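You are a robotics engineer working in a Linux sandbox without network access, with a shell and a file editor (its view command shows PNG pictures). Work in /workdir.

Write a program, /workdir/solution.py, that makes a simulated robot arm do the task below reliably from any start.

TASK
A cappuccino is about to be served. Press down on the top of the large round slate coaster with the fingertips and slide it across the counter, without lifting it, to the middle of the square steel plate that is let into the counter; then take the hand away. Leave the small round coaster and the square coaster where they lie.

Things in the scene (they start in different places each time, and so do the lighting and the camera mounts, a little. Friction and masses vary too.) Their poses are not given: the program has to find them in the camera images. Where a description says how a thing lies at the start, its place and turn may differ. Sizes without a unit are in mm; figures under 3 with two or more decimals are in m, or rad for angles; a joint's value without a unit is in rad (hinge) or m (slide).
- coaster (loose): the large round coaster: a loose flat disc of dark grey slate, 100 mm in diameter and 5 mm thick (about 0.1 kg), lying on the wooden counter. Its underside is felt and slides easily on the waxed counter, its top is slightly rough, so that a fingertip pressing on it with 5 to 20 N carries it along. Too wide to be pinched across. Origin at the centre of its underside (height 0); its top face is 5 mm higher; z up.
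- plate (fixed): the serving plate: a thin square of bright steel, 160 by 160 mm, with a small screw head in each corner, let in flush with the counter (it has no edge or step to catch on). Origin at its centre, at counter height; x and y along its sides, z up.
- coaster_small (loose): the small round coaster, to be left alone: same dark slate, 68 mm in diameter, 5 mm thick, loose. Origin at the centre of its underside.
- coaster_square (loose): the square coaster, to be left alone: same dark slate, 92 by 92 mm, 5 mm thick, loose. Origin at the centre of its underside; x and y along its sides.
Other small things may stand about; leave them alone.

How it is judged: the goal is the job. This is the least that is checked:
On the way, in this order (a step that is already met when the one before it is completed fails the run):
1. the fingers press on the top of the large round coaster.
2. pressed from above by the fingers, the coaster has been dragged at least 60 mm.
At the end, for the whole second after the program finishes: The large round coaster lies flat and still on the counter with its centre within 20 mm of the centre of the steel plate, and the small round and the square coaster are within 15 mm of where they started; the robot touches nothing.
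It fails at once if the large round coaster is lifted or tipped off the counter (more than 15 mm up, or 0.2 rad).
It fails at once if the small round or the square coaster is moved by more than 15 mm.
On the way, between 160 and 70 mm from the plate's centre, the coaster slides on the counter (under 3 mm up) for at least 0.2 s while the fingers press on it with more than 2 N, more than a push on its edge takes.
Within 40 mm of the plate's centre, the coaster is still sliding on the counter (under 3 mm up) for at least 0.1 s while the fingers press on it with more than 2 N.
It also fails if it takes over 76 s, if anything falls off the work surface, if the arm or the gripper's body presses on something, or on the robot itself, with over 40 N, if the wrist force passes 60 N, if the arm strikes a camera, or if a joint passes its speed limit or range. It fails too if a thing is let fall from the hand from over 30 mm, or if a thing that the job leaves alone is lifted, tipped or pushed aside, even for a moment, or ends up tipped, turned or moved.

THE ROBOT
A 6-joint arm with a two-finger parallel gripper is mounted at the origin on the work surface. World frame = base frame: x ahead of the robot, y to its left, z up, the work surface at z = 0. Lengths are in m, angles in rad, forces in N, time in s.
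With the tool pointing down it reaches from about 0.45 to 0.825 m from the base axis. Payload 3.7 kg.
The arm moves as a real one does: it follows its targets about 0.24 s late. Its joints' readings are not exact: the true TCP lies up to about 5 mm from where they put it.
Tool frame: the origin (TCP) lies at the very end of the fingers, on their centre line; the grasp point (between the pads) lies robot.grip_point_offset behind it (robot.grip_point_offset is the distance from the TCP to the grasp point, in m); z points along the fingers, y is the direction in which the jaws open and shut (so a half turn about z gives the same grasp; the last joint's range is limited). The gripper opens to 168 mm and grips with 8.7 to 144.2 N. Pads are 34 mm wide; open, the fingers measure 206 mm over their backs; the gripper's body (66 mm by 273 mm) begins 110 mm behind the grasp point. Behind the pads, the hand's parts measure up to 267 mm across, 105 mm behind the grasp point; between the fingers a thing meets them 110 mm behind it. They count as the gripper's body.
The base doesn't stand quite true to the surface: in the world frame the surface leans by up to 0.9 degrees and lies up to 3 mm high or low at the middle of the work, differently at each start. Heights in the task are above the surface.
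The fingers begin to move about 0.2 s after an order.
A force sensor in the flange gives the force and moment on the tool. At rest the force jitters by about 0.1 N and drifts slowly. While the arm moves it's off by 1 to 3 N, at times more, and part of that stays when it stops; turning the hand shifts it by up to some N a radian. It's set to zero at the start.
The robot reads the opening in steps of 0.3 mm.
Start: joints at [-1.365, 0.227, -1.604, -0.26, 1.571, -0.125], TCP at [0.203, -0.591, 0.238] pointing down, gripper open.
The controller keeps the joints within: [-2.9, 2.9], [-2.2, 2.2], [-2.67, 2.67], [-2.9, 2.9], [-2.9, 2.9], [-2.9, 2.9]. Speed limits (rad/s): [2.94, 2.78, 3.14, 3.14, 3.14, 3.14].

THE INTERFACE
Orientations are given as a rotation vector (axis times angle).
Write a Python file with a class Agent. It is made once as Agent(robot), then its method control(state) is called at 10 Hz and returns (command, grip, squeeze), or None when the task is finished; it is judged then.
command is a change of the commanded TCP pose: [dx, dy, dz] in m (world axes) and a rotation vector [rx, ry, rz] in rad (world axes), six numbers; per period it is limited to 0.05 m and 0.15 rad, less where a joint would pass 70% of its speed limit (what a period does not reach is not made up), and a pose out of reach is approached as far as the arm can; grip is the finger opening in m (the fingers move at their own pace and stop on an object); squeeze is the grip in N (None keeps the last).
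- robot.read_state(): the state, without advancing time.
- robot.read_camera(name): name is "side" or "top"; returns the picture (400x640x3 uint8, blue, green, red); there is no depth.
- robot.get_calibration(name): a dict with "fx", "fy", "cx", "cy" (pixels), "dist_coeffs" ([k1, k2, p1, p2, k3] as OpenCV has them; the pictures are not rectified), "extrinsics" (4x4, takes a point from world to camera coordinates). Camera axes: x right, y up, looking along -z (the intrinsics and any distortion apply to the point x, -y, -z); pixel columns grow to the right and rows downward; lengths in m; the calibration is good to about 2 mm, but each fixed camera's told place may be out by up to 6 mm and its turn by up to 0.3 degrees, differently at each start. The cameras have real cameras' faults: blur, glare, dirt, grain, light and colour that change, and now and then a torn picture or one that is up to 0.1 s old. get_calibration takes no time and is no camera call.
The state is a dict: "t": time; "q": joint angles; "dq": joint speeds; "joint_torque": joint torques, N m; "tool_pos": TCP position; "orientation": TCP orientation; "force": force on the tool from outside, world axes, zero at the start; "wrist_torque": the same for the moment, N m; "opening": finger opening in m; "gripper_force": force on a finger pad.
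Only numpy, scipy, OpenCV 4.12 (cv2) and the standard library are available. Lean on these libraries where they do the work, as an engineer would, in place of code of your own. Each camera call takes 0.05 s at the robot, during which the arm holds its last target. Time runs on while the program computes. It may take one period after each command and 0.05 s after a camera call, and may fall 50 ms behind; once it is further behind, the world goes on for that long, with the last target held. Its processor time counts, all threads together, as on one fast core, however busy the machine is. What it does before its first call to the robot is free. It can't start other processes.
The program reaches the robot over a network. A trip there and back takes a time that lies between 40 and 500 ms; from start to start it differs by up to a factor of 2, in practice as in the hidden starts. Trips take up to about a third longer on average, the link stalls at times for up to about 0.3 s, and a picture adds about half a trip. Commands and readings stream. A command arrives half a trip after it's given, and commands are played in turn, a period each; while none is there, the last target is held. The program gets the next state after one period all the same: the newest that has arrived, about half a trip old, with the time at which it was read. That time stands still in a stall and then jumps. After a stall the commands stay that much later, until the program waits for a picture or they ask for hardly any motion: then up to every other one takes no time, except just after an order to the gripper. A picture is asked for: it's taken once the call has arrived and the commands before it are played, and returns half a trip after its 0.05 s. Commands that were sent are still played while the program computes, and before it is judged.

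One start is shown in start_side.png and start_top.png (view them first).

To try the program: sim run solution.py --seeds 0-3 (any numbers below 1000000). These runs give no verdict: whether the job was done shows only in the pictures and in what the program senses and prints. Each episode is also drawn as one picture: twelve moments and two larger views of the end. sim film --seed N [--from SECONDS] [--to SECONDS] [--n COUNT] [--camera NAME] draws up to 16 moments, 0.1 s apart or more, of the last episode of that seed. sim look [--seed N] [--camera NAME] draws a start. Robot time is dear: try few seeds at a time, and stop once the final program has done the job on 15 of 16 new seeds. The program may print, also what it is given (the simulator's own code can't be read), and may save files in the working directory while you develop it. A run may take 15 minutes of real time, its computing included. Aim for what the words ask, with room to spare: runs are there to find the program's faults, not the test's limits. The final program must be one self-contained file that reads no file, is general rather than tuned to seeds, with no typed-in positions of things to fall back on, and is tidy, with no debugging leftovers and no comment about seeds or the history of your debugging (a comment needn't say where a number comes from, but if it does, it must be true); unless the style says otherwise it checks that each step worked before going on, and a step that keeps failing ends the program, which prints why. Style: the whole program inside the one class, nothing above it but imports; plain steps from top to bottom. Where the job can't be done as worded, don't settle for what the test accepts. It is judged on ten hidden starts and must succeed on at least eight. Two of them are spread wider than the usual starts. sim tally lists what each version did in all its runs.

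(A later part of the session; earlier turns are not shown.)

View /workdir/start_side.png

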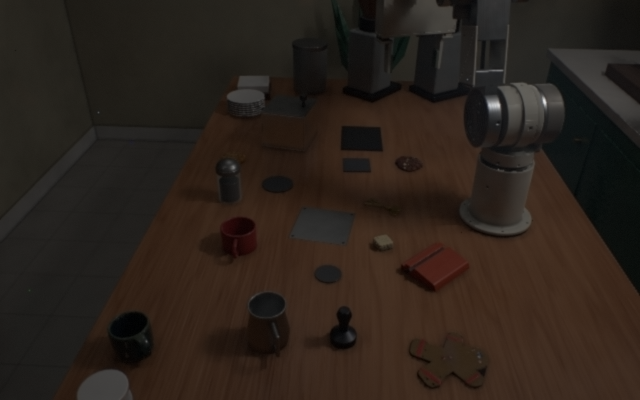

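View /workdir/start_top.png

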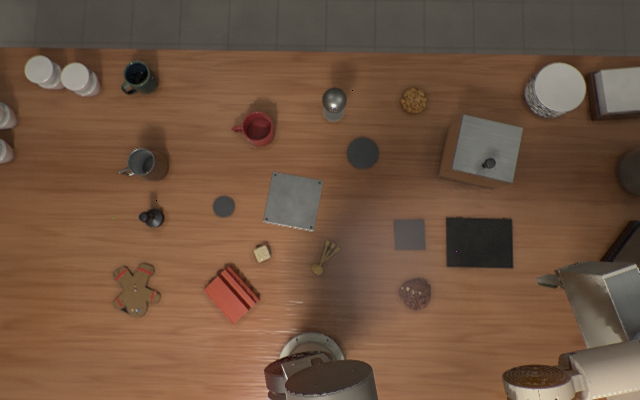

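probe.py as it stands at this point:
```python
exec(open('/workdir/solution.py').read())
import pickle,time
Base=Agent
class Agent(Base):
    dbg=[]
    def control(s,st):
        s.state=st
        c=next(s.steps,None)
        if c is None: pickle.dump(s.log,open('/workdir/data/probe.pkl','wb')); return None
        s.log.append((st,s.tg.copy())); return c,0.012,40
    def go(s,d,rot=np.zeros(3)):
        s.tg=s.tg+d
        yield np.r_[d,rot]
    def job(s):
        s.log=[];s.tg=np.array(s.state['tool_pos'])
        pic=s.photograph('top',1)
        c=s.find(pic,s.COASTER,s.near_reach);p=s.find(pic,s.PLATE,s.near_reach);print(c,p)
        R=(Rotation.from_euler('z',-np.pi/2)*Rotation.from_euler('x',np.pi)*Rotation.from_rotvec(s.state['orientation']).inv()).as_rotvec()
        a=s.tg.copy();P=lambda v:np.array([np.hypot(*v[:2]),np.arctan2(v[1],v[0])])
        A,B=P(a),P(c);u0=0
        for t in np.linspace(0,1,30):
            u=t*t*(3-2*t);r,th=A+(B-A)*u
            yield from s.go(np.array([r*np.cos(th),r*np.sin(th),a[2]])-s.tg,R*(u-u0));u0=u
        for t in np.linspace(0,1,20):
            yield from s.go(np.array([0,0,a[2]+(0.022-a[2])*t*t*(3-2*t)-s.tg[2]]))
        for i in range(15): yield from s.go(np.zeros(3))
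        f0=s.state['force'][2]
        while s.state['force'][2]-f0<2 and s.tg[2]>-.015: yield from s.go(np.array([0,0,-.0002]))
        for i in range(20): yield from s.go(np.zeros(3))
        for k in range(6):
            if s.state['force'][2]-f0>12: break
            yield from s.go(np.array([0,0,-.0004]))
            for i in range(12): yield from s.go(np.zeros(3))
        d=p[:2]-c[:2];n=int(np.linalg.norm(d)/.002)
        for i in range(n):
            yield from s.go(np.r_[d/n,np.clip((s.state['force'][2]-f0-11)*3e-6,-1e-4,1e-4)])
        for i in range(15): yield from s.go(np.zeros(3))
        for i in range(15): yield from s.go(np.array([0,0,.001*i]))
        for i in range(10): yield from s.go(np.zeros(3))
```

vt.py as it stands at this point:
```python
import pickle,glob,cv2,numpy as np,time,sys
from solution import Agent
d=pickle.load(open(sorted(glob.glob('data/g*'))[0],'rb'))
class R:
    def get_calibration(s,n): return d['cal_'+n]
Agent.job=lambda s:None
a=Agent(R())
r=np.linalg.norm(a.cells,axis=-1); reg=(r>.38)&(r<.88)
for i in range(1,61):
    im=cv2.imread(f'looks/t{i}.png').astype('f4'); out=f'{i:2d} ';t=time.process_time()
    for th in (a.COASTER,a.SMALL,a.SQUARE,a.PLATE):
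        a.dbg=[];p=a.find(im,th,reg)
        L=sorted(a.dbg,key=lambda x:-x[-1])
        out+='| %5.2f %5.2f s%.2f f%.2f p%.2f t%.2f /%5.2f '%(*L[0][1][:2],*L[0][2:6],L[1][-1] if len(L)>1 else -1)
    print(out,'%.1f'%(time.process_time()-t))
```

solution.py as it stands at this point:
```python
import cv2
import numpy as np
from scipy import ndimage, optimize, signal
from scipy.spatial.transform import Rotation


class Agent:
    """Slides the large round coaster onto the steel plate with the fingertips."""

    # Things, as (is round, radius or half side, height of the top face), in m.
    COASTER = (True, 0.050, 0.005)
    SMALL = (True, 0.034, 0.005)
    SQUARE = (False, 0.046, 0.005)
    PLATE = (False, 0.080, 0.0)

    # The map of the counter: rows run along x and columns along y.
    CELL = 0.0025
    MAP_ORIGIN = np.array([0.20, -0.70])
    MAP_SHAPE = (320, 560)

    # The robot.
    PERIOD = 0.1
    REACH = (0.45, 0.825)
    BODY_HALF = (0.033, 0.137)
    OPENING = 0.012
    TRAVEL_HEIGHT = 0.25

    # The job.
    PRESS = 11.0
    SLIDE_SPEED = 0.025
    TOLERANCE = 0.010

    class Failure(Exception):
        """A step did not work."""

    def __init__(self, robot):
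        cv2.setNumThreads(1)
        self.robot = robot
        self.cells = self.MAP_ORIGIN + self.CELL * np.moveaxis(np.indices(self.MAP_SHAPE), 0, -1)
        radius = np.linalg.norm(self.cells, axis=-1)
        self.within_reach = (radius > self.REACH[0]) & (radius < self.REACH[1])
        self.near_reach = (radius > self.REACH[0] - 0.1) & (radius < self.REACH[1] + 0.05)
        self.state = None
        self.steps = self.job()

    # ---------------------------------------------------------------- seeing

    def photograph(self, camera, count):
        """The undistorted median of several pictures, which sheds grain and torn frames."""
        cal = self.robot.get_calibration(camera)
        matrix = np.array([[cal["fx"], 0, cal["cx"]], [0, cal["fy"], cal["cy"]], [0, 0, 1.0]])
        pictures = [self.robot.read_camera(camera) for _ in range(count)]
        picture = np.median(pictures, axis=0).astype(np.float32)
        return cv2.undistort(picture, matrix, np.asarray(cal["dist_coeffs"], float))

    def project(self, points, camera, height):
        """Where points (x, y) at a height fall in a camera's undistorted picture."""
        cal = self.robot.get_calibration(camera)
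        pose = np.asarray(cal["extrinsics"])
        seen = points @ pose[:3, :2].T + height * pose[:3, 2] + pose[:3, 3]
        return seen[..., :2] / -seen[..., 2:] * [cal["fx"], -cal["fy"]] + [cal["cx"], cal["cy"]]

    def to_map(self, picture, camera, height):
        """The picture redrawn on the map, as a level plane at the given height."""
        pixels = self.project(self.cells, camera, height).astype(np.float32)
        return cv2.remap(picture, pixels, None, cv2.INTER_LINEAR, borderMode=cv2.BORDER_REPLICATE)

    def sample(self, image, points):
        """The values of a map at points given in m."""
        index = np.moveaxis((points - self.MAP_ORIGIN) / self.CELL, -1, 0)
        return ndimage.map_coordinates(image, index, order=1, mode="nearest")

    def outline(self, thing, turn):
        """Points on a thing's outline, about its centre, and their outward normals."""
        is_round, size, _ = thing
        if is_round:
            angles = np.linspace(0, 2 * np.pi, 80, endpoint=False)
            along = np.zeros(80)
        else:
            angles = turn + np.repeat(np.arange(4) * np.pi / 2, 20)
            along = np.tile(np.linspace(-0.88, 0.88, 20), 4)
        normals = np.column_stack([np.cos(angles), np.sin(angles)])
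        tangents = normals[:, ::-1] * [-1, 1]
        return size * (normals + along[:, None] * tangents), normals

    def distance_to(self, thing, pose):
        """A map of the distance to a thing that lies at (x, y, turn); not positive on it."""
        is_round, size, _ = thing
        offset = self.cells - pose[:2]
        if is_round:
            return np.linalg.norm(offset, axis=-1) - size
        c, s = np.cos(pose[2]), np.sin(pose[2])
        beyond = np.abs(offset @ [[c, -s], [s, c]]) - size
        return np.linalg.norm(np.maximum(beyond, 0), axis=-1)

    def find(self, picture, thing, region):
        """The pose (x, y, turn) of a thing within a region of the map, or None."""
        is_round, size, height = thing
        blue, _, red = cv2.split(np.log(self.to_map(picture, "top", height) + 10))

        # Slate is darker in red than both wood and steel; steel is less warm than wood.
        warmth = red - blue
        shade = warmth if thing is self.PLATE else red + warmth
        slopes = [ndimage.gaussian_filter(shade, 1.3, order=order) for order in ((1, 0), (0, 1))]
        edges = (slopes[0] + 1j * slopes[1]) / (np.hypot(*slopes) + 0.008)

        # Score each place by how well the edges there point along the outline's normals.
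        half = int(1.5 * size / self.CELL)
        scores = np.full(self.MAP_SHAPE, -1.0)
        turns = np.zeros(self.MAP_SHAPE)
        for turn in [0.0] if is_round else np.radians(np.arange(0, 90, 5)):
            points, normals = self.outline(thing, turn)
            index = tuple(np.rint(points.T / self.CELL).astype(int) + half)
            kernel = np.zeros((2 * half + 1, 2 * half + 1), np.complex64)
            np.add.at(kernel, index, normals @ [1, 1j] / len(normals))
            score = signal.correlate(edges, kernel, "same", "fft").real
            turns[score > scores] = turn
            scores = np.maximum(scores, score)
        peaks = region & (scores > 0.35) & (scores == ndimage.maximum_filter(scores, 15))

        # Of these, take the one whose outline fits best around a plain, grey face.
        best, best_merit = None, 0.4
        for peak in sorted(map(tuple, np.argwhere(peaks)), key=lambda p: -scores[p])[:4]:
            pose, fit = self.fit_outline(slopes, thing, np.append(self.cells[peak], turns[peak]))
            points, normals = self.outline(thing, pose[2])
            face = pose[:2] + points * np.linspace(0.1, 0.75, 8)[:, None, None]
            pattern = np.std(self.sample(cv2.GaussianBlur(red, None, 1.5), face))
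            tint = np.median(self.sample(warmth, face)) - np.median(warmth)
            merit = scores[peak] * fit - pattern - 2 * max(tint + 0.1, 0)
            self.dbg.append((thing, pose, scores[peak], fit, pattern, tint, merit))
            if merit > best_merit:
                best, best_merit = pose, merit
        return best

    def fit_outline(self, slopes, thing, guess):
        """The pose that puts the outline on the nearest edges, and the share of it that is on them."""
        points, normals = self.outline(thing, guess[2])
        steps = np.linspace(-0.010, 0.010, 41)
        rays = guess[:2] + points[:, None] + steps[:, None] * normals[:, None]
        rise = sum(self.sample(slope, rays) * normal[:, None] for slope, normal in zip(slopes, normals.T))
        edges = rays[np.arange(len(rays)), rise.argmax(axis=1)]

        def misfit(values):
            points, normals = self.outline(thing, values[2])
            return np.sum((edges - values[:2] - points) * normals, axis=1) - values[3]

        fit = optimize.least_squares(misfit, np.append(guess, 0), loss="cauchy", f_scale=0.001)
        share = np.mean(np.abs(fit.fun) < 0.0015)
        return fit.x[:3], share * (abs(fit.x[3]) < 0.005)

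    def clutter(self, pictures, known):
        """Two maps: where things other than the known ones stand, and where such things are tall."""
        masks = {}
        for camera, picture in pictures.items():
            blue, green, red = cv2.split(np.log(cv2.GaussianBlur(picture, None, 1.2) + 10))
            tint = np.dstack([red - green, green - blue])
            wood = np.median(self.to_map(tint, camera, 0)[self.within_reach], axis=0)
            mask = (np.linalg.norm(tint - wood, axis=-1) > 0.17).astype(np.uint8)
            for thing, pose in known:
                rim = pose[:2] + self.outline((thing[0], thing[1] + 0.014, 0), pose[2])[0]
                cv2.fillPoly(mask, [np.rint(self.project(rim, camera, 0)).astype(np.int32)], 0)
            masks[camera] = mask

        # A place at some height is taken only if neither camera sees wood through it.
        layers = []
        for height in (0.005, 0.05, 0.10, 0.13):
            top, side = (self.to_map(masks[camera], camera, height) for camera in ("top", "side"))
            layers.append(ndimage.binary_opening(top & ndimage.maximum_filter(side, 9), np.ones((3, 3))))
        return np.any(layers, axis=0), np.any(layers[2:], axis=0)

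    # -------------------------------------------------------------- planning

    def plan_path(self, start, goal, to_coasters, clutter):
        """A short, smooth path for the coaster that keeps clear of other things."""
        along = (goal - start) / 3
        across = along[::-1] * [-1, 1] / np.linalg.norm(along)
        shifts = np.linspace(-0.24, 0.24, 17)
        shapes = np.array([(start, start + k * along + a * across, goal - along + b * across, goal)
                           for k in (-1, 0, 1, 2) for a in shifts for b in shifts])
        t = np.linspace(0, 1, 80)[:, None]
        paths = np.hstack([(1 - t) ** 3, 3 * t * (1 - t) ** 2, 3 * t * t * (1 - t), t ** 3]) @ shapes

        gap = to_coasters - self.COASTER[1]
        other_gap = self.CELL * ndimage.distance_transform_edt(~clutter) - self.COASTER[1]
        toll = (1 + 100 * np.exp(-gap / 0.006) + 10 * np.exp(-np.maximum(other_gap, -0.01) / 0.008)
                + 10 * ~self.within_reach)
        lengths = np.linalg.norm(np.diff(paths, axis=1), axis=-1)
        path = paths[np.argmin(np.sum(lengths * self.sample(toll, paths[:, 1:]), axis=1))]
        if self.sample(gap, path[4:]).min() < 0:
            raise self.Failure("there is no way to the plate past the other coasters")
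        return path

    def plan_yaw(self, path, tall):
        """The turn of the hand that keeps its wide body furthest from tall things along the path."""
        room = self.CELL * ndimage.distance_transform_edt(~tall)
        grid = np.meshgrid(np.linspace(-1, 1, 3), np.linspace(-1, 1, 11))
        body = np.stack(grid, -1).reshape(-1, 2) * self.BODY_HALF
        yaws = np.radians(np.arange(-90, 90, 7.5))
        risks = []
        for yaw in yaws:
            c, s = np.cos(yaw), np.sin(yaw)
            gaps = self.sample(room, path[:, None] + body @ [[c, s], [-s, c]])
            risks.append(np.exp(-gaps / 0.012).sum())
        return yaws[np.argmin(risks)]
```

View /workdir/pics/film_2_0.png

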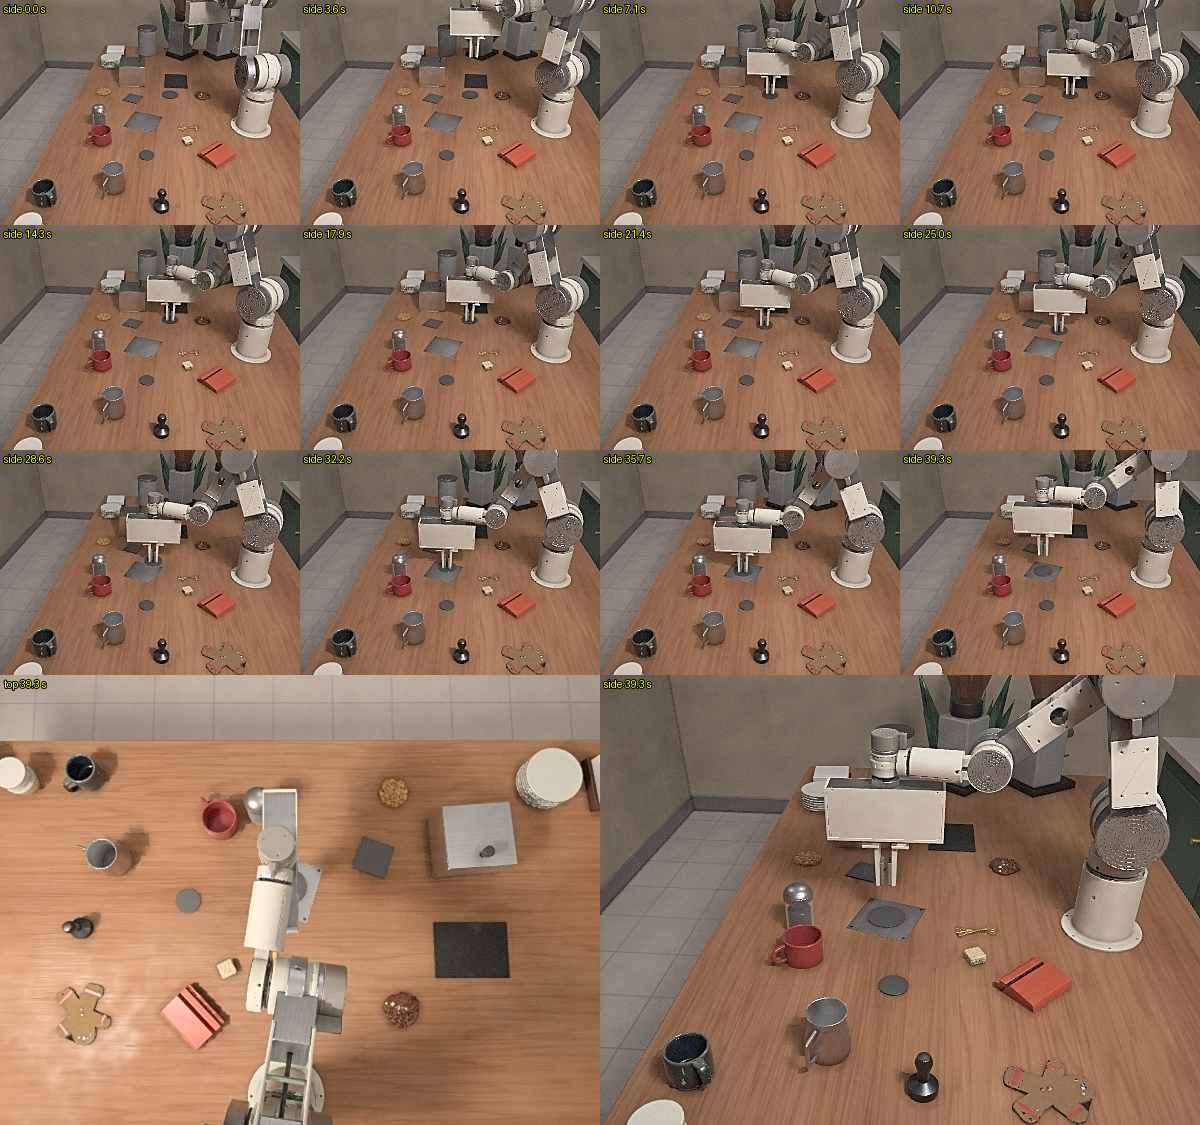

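```bash
cd /workdir; python3 -c "
import pickle,numpy as np
np.set_printoptions(precision=2,suppress=True,linewidth=200)
L=pickle.load(open('data/probe.pkl','rb'))
for i in (0,33,60,250,340,369): print(L[i][0]['q'],L[i][0]['tool_pos'])
"
python3 - <<'E'
s=open('solution.py').read()
s=s.replace("            self.dbg.append((thing, pose, scores[peak], fit, pattern, tint, merit))\n","")
a=s.index('    # The robot.'); b=s.index('    class Failure')
s=s[:a]+'''    # The robot.
    PERIOD = 0.1
    REACH = (0.45, 0.825)
    BODY_HALF = (0.033, 0.137)
    STIFFNESS = 16000.0     # N/m, of the arm pressing down
    OPENING = 0.012         # both fingertips fit well within the coaster

    # The job.
    HOVER = 0.019           # clears the coaster despite the counter's lean and the arm's errors
    LOWEST = -0.012
    PRESS = 11.0
    SLIDE_SPEED = 0.025
    TOLERANCE = 0.010
    LAST_START = 48.0       # s; a slide begun later might not be over in time

'''+s[b:]
s=s.replace('''        self.state = None
        self.steps = self.job()
''','''        self.state = None
        self.target = None
        self.attitude = None
        self.hover = self.HOVER
        self.steps = self.job()

    def control(self, state):
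        self.state = state
        try:
            return next(self.steps), self.OPENING, None
        except StopIteration:
            return None

    # --------------------------------------------------------------- the job

    def job(self):
        """The task from start to end. Like every step that moves, it yields one command a period."""
        self.target = np.array(self.state["tool_pos"], float)
        self.attitude = Rotation.from_rotvec(self.state["orientation"])
        home, home_attitude = self.target, self.attitude
        try:
            # Find the coasters, the plate and whatever else is in the way.
            pictures = {"top": self.photograph("top", 3), "side": self.photograph("side", 1)}
            plate = self.locate(pictures, self.PLATE, "steel plate")
            coaster = self.locate(pictures, self.COASTER, "large coaster")
            small = self.locate(pictures, self.SMALL, "small coaster")
            square = self.locate(pictures, self.SQUARE, "square coaster")
            clutter, tall = self.clutter(pictures, [(self.PLATE, plate), (self.COASTER, coaster),
                                                    (self.SMALL, small), (self.SQUARE, square)])
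            to_coasters = np.minimum(self.distance_to(self.SMALL, small), self.distance_to(self.SQUARE, square))

            for _ in range(3):
                # Plan the coaster's way and the turn of the hand.
                path = self.plan_path(coaster[:2], plate[:2], to_coasters, clutter)
                attitude = Rotation.from_euler("xz", [np.pi, self.plan_yaw(path, tall)])

                # Press on the coaster and slide it.
                yield from self.swing(path[0], attitude)
                yield from self.move_to_height(self.hover)
                unloaded = yield from self.press()
                yield from self.slide(path, unloaded)

                # Take the hand away, out of the camera's view.
                yield from self.move_to_height(home[2])
                yield from self.swing(home[:2], home_attitude)

                # See where the coaster has come to lie.
                pictures["top"] = self.photograph("top", 2)
                coaster = self.locate(pictures, self.COASTER, "large coaster")
                miss = np.linalg.norm(coaster[:2] - plate[:2])
                print(f"The coaster lies {1000 * miss:.1f} mm from the middle of the plate.")
                if miss < self.TOLERANCE:
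                    return
                if self.robot.read_state()["t"] > self.LAST_START:
                    raise self.Failure("there is no time to slide the coaster again")
            raise self.Failure("the coaster keeps missing the middle of the plate")
        except self.Failure as failure:
            print(f"Stopped: {failure}.")
            yield from self.move_to_height(home[2])

    # ---------------------------------------------------------------- moving

    def step(self, position, attitude=None):
        """The command that takes the target to a new pose."""
        attitude = self.attitude if attitude is None else attitude
        command = np.append(position - self.target, (attitude * self.attitude.inv()).as_rotvec())
        self.target, self.attitude = np.array(position, float), attitude
        return command

    def ease(self, duration):
        """The share of a move that is done after each period, starting and stopping gently."""
        t = np.linspace(0, 1, int(duration / self.PERIOD) + 2)[1:]
        return t * t * (3 - 2 * t)

    def settle(self):
        """Holds the target until the arm has come to rest on it."""
        readings = []
        for _ in range(40):
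            yield self.step(self.target)
            if not readings or self.state["t"] > readings[-1]["t"]:
                readings.append(self.state)
            places = [reading["tool_pos"] for reading in readings[-4:]]
            arrived = np.linalg.norm(places[-1] - self.target) < 0.006
            if arrived and len(places) == 4 and np.ptp(places, axis=0).max() < 0.0004:
                return
        raise self.Failure("the arm did not reach its target")

    def swing(self, place, attitude):
        """Moves level, in an arc about the base, while turning the hand."""
        start, end = (np.array([np.hypot(x, y), np.arctan2(y, x)]) for x, y in (self.target[:2], place))
        first = self.attitude
        turn = (attitude * first.inv()).as_rotvec()
        duration = max(1.0, abs(end[1] - start[1]) / 0.6, np.linalg.norm(turn) / 0.8)
        for share in self.ease(duration):
            radius, bearing = start + share * (end - start)
            position = np.array([radius * np.cos(bearing), radius * np.sin(bearing), self.target[2]])
            yield self.step(position, Rotation.from_rotvec(share * turn) * first)

    def move_to_height(self, height):
        """Moves straight up or down; on the way down it gives up if it meets something."""
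        start = self.target
        for share in self.ease(abs(height - start[2]) / 0.12):
            if height < start[2] and np.linalg.norm(self.state["force"]) > 15:
                raise self.Failure("the hand met something on its way down")
            yield self.step(start + [0, 0, share * (height - start[2])])

    def press(self):
        """Feels for the coaster's top and presses on it. Returns the force read without contact."""
        yield from self.settle()
        forces = []
        for _ in range(5):
            yield self.step(self.target)
            forces.append(self.state["force"][2])
        unloaded = np.median(forces)
        x, y, z = self.target
        sag = self.state["tool_pos"][2] - z

        # The target leads the arm by little, which bounds the force however late the readings are.
        while self.state["force"][2] - unloaded < 3:
            if z < self.LOWEST or self.state["t"] > 66:
                raise self.Failure("the fingers did not find the coaster's top")
            z = np.clip(self.state["tool_pos"][2] - sag - 0.0011, z - 0.0003, z)
            yield self.step(np.array([x, y, z]))
        surface = self.state["tool_pos"][2] - sag
        z = surface - self.PRESS / self.STIFFNESS

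        # Trim the force.
        for period in range(40):
            yield self.step(np.array([x, y, z]))
            excess = self.state["force"][2] - unloaded - self.PRESS
            if period >= 10:
                if abs(excess) < 3:
                    return unloaded
                z += 0.05 * excess / self.STIFFNESS
        raise self.Failure("the pressing force did not settle")

    def slide(self, path, unloaded):
        """Drags the coaster along the path, keeping the pressing force steady."""
        distances = np.append(0, np.cumsum(np.linalg.norm(np.diff(path, axis=0), axis=1)))
        touched = []
        done, speed, slack = 0.0, 0.0, 0
        while done < distances[-1]:
            force = self.state["force"][2] - unloaded
            slack = slack + 1 if force < 2 else 0
            if slack > 30 or np.linalg.norm(self.state["force"]) > 40:
                raise self.Failure("the pressing force could not be held during the slide")

            # Slow down near the end, and whenever the force is far off.
            wanted = self.SLIDE_SPEED * np.clip(2 - abs(force - self.PRESS) / 4, 0.1, 1)
            speed = min(wanted, speed + 0.0012, 0.004 + distances[-1] - done)
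            done += speed * self.PERIOD
            place = np.array([np.interp(done, distances, axis) for axis in path.T])

            # The places last touched give the counter's slope; the force trims what that misses.
            if force > 3:
                touched.append(self.state["tool_pos"])
            slope = np.zeros(2)
            if touched:
                spread = np.cov(np.transpose(touched[-30:]), bias=True)
                slope = np.linalg.solve(spread[:2, :2] + 0.002 ** 2 * np.eye(2), spread[:2, 2])
            rise = slope @ (place - self.target[:2]) + 0.04 * (force - self.PRESS) / self.STIFFNESS
            yield self.step(np.append(place, self.target[2] + rise))
        yield from self.settle()
        self.hover = self.target[2] + 0.008
''')
s=s.replace('''    def find(self, picture, thing, region):
        """The pose (x, y, turn) of a thing within a region of the map, or None."""''','''    def locate(self, pictures, thing, name):
        """The pose of a thing in the top picture, which is taken anew if it does not show it."""
        for _ in range(3):
            pose = self.find(pictures["top"], thing)
            if pose is not None:
                return pose
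            pictures["top"] = self.photograph("top", 3)
        raise self.Failure(f"the {name} cannot be seen")

    def find(self, picture, thing):
        """The pose (x, y, turn) of a thing, or None."""''').replace("peaks = region &","peaks = self.near_reach &")
open('solution.py','w').write(s)
E
cat > mkdev.sh <<'E'
cat solution.py > dev.py
cat >> dev.py <<'F'

import pickle,time
Base=Agent
class Agent(Base):
    def __init__(s,r):
        super().__init__(r); s.D={'log':[],'pics':[],'found':[],'cal':{n:r.get_calibration(n) for n in('top','side')}}; s.ph=''
    def photograph(s,c,n):
        p=super().photograph(c,n); s.D['pics'].append((c,p.astype('uint8'))); return p
    def locate(s,p,t,n):
        r=super().locate(p,t,n); s.D['found'].append((n,r)); return r
    def plan_yaw(s,path,tall):
        y=super().plan_yaw(path,tall); s.D.setdefault('plan',[]).append((path,y)); return y
    def press(s):
        s.ph='press'; u=yield from super().press(); s.D['u']=u; return u
    def slide(s,p,u):
        s.ph='slide'; yield from super().slide(p,u); s.ph='away'
    def control(s,st):
        c=super().control(st); s.D['log'].append((s.ph,st,s.target))
        if c is None:
            L=s.D['log']
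            for ph in('press','slide'):
                X=[l[1] for l in L if l[0]==ph]
                if X:
                    f=np.array([x['force'] for x in X]); fz=f[:,2]-s.D.get('u',0)
                    print(ph,'t %.1f-%.1f Fz %.1f..%.1f mean %.1f lat %.1f z %.1f->%.1f'%(X[0]['t'],X[-1]['t'],fz.min(),fz.max(),fz.mean(),np.median(np.hypot(f[:,0],f[:,1])),X[0]['tool_pos'][2]*1e3,X[-1]['tool_pos'][2]*1e3))
            print('coaster',s.D['found'][1][1][:2].round(3),'r %.3f'%np.hypot(*s.D['found'][1][1][:2]),'plate',s.D['found'][0][1][:2].round(3),'qmax',np.abs([l[1]['q'] for l in L]).max(0).round(2))
            pickle.dump(s.D,open('/workdir/data/r%d.pkl'%(time.time()*1000),'wb'))
        return c
F
E
sh mkdev.sh
cat > vt.py <<'E'
import pickle,glob,cv2,numpy as np,time,sys
from solution import Agent
d=pickle.load(open(sorted(glob.glob('data/g*'))[0],'rb'))
class R:
    def get_calibration(s,n): return d['cal_'+n]
a=Agent(R())
def draw(a,pics,name=''):
    T=[a.PLATE,a.COASTER,a.SMALL,a.SQUARE]
    P=[a.find(pics['top'],t) for t in T]
    if any(p is None for p in P): print(name,'MISSING',P); return np.zeros((320,560,3),'u1')
    cl,tall=a.clutter(pics,list(zip(T,P)))
    if 'mock' in name: cl=cl&False; tall=tall&False; tall[0,0]=cl[0,0]=True
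    tc=np.minimum(a.distance_to(T[2],P[2]),a.distance_to(T[3],P[3]))
    path=a.plan_path(P[1][:2],P[0][:2],tc,cl); yaw=a.plan_yaw(path,tall)
    im=a.to_map(pics['top'],'top',0).astype('u1').copy()
    px=lambda p:np.rint(((p-a.MAP_ORIGIN)/a.CELL)[...,::-1]).astype('i4')
    for m,c in((cl,(0,255,255)),(tall,(0,0,255))): cv2.drawContours(im,cv2.findContours(m.astype('u1'),cv2.RETR_LIST,1)[0],-1,c,1)
    for t,p,c in zip(T,P,[(255,0,0),(0,255,0),(255,0,255),(255,255,0)]): cv2.polylines(im,[px(p[:2]+a.outline(t,p[2])[0])],True,c,1)
    cv2.polylines(im,[px(path)],False,(0,255,0),1)
    c,s=np.cos(yaw),np.sin(yaw)
    if 'mock' not in name:
      for e in(0,-1): cv2.polylines(im,[px(path[e]+(np.array([[1,1],[1,-1],[-1,-1],[-1,1]])*a.BODY_HALF)@[[c,s],[-s,c]])],True,(255,255,255),1)
    g=a.sample(tc,path)-.05
    im=im[::-1,::-1].copy(); cv2.putText(im,'%s gap %.0f/%.0f'%(name,g[0]*1e3,g.min()*1e3),(60,310),0,.6,(255,255,255),2); return im
def sheet(ims,n,f):
    ims=ims+[ims[0]*0]*(-len(ims)%n); cv2.imwrite(f,np.vstack([np.hstack(ims[i:i+n]) for i in range(0,len(ims),n)]))
if __name__=='__main__':
    t=time.process_time()
    ims=[draw(a,{'top':cv2.imread(f'looks/t{i}.png').astype('f4'),'side':d['side'][0].astype('f4')},f'mock{i}')[60:,50:460] for i in range(1,61)]
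    print((time.process_time()-t)/60)
    sheet(ims[:30],5,'m.png');sheet(ims[30:],5,'m2.png')
E
python3 vt.py
```

View /workdir/m.png

View /workdir/m2.png

```text
[-1.37  0.23 -1.6  -0.26  1.57 -0.13] [ 0.2  -0.59  0.24]
[-0.8  -0.09 -1.94 -0.29  1.57  0.76] [ 0.41 -0.31  0.24]
[-0.78  0.37 -2.26 -1.07  1.57  0.79] [ 0.42 -0.31  0.02]
[-0.47  0.41 -2.3  -1.14  1.57  1.1 ] [ 0.48 -0.16  0.01]
[-0.15  0.48 -2.14 -1.06  1.57  1.43] [ 0.55 -0.    0.01]
[-0.14  0.21 -2.07 -0.7   1.57  1.43] [ 0.55 -0.    0.11]
1.48483053145
```

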